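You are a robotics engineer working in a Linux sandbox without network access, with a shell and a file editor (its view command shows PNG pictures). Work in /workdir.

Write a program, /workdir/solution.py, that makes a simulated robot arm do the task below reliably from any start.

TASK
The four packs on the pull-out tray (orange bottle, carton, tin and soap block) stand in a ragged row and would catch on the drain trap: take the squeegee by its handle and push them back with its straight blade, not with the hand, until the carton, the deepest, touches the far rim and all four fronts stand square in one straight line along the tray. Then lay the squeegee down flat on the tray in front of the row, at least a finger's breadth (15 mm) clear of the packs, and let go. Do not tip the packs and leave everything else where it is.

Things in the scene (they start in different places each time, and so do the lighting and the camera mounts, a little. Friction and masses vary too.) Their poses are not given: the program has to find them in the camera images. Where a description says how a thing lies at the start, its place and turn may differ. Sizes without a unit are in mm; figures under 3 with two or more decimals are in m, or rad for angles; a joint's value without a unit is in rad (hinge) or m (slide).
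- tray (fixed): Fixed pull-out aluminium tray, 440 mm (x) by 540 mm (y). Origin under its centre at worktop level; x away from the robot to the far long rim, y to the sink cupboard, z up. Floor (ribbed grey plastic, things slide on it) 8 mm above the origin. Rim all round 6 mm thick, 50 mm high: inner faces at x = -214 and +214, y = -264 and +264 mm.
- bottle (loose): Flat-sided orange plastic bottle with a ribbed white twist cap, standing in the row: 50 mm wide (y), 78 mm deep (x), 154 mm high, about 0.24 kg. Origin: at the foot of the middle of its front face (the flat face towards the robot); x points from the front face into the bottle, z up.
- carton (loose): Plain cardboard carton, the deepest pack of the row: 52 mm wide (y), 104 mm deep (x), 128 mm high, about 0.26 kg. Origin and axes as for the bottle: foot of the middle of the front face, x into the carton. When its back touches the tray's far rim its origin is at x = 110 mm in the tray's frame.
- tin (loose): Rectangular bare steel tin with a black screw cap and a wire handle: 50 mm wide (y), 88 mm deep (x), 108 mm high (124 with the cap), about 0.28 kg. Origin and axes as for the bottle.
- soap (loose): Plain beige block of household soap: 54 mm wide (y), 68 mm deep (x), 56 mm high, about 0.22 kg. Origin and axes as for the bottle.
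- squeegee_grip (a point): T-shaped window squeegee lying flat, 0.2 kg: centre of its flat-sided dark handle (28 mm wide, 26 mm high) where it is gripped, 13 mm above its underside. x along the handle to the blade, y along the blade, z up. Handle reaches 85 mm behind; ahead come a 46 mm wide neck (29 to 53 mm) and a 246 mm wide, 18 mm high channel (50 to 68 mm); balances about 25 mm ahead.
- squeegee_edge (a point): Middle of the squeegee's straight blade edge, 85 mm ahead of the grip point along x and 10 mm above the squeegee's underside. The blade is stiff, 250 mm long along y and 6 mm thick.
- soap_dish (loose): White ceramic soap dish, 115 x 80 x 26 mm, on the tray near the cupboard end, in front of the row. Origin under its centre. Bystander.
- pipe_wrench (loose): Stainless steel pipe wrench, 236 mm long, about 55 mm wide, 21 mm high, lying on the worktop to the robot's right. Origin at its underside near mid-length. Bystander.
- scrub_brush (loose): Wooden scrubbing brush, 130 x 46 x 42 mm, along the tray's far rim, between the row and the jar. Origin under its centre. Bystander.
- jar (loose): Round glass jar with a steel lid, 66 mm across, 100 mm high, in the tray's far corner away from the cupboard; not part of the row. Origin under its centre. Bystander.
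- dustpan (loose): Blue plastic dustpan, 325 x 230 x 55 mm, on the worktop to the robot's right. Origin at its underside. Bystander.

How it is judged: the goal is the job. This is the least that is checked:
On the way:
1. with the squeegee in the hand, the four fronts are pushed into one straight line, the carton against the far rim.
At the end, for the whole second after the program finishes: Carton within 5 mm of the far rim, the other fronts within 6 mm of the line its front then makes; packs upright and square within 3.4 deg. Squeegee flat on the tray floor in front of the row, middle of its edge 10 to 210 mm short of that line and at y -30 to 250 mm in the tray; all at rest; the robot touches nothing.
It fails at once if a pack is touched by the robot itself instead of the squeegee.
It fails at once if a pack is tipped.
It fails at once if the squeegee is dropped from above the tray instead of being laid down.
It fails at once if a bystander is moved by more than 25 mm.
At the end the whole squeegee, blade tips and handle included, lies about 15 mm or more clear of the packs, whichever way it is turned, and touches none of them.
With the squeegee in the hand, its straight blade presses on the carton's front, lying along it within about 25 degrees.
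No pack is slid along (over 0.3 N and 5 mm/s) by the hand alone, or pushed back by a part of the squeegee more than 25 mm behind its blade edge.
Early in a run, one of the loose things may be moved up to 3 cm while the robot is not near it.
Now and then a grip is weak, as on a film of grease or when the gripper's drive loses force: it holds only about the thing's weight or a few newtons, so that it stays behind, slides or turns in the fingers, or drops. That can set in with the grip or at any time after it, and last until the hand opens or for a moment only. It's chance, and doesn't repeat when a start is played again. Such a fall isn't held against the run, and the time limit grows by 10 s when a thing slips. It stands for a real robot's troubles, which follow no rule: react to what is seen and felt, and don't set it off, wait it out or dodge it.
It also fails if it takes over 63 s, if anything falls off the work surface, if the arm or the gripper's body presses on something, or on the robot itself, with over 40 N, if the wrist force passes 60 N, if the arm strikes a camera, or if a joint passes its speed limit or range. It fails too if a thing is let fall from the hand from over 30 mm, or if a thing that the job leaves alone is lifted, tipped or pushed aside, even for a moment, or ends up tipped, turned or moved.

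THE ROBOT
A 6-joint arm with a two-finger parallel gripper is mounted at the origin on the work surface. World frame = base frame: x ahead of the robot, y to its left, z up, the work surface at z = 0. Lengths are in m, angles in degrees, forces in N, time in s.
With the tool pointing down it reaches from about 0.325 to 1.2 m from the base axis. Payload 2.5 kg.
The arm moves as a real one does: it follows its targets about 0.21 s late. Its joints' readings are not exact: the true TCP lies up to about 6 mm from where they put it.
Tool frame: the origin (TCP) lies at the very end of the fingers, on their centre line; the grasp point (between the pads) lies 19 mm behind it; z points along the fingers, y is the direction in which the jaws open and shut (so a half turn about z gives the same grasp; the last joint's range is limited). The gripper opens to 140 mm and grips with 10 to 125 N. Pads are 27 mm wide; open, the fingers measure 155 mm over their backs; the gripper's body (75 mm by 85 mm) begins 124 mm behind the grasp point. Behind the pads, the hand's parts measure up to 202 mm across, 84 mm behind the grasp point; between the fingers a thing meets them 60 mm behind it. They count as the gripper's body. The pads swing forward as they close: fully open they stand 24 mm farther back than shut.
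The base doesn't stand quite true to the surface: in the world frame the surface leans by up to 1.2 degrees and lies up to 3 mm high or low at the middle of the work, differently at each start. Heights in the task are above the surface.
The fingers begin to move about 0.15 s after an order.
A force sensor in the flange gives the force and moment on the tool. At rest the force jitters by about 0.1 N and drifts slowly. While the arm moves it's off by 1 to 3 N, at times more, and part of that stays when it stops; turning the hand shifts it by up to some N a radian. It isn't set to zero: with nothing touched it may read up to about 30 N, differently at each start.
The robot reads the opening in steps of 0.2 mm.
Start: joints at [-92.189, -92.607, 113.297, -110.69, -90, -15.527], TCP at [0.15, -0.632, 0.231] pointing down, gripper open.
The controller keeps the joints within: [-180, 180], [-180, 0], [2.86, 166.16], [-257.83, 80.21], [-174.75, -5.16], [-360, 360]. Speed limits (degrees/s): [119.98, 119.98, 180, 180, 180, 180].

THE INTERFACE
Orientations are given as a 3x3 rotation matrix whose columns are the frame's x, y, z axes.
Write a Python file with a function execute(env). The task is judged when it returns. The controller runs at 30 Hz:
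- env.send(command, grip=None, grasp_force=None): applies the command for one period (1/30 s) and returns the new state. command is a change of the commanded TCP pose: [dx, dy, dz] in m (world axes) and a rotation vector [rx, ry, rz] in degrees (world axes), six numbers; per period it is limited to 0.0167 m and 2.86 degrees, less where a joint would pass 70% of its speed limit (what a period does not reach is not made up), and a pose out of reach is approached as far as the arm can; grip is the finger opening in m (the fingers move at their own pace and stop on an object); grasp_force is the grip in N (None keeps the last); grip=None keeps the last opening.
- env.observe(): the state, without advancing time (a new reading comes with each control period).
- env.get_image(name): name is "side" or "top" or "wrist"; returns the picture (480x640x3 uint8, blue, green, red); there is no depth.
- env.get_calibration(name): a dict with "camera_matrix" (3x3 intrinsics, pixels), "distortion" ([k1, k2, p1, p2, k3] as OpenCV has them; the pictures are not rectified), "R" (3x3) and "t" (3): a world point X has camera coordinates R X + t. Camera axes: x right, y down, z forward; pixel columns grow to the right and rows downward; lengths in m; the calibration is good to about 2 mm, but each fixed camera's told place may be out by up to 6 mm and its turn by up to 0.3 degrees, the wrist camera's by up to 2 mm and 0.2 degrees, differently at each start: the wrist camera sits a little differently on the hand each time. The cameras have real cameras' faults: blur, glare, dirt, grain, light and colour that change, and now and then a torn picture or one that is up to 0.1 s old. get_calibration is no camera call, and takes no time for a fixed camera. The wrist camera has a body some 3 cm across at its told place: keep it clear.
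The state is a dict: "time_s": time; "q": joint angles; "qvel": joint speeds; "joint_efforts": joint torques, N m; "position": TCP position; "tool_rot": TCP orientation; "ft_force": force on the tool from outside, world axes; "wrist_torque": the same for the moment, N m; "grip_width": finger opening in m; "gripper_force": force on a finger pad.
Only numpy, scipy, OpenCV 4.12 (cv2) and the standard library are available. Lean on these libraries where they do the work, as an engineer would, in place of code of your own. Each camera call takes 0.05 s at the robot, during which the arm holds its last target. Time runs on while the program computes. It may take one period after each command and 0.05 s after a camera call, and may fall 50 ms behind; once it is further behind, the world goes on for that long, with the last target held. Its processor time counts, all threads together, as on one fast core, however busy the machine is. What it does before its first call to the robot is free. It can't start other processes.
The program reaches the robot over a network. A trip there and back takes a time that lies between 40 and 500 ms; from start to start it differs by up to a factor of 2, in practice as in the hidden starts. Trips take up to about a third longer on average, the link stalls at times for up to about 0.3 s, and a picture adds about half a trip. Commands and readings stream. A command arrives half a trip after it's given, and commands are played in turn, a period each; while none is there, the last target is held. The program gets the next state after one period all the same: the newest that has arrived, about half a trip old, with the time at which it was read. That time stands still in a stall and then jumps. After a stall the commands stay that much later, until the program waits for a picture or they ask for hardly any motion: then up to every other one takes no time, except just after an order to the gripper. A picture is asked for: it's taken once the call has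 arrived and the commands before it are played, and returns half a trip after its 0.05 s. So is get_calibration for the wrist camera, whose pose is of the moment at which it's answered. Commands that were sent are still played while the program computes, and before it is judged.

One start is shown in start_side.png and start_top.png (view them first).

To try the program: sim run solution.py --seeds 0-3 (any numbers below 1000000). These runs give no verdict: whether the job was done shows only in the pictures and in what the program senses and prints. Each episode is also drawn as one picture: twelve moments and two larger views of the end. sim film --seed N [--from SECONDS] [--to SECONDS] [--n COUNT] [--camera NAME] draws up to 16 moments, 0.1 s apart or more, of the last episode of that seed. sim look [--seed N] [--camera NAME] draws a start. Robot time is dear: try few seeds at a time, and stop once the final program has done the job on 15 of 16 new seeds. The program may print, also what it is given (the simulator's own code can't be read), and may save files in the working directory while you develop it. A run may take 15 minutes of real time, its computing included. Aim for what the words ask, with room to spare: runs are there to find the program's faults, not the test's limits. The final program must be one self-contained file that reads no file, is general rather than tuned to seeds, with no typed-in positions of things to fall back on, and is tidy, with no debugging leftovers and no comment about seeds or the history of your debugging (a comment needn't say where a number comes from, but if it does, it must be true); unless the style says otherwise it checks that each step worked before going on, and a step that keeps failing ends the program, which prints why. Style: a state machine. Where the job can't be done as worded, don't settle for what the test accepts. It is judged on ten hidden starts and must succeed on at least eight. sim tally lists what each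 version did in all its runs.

View /workdir/start_side.png

View /workdir/start_top.png

```bash
cd /workdir; ls -la; sim --help; sim run --help; sim look --help; sim film --help; nproc; python3 -V
```

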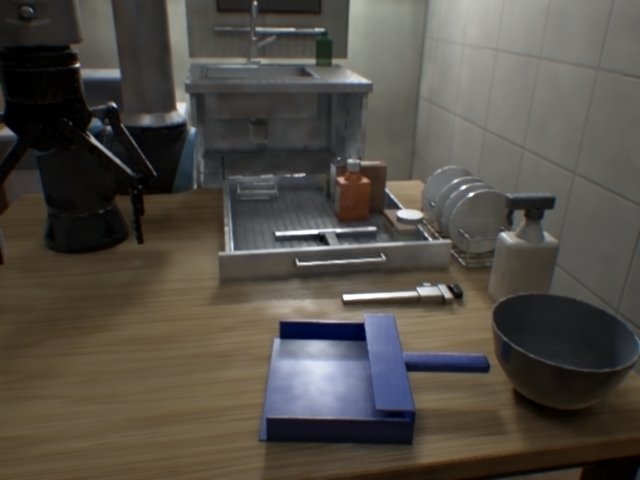

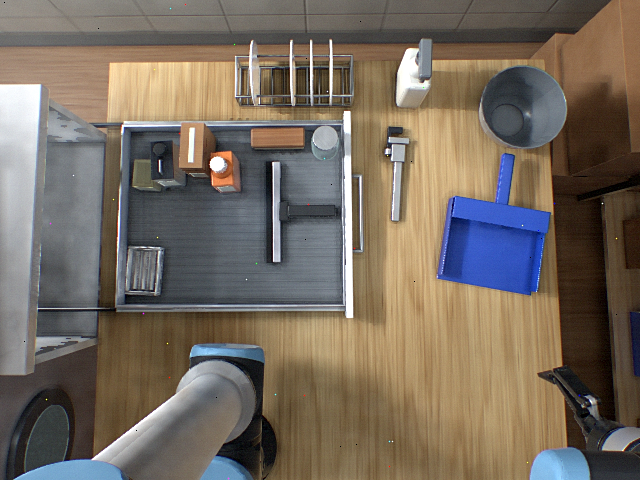

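```text
total 804
drwxr-xr-x  3 agent agent   4096 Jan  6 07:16 .
drwxr-xr-x 23 root  root    4096 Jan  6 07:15 ..
drwxr-xr-x  2 agent agent   4096 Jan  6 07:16 pics
-rw-r--r--  1 agent agent 306292 Jan  1  1970 start_side.png
-rw-r--r--  1 agent agent 501547 Jan  1  1970 start_top.png
usage: sim [-h] {run,look,film,tally} ...

positional arguments:
  {run,look,film,tally}

options:
  -h, --help            show this help message and exit
usage: sim run [-h] [--seeds SEEDS] [--film] program

positional arguments:
  program

options:
  -h, --help     show this help message and exit
  --seeds SEEDS
  --film
usage: sim look [-h] [--seed SEED] [--camera CAMERA]

options:
  -h, --help       show this help message and exit
  --seed SEED
  --camera CAMERA
usage: sim film [-h] [--seed SEED] [--from START] [--to STOP] [--n N]
                [--camera CAMERA]

options:
  -h, --help       show this help message and exit
  --seed SEED
  --from START
  --to STOP
  --n N
  --camera CAMERA
4
Python 3.13.15
```

```bash
cd /workdir; for s in 1 2 3 4 5 6; do sim look --seed $s --camera top; done; sim look --seed 1 --camera wrist; ls pics; sim tally
```

```text
picture: /workdir/pics/look_1.png
picture: /workdir/pics/look_2.png
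picture: /workdir/pics/look_3.png
picture: /workdir/pics/look_4.png
picture: /workdir/pics/look_5.png
picture: /workdir/pics/look_6.png
picture: /workdir/pics/look_7.png
look_1.png
look_2.png
look_3.png
look_4.png
look_5.png
look_6.png
look_7.png
no runs yet
```

```bash
cd /workdir; python3 -c "
import cv2,numpy as np
im=[cv2.imread(f'pics/look_{i}.png') for i in range(1,7)]
print(im[0].shape)
cv2.imwrite('m.png',np.vstack([np.hstack(im[:3]),np.hstack(im[3:])]))"
```

View /workdir/m.png

View /workdir/pics/look_7.png

```text
(480, 640, 3)
```

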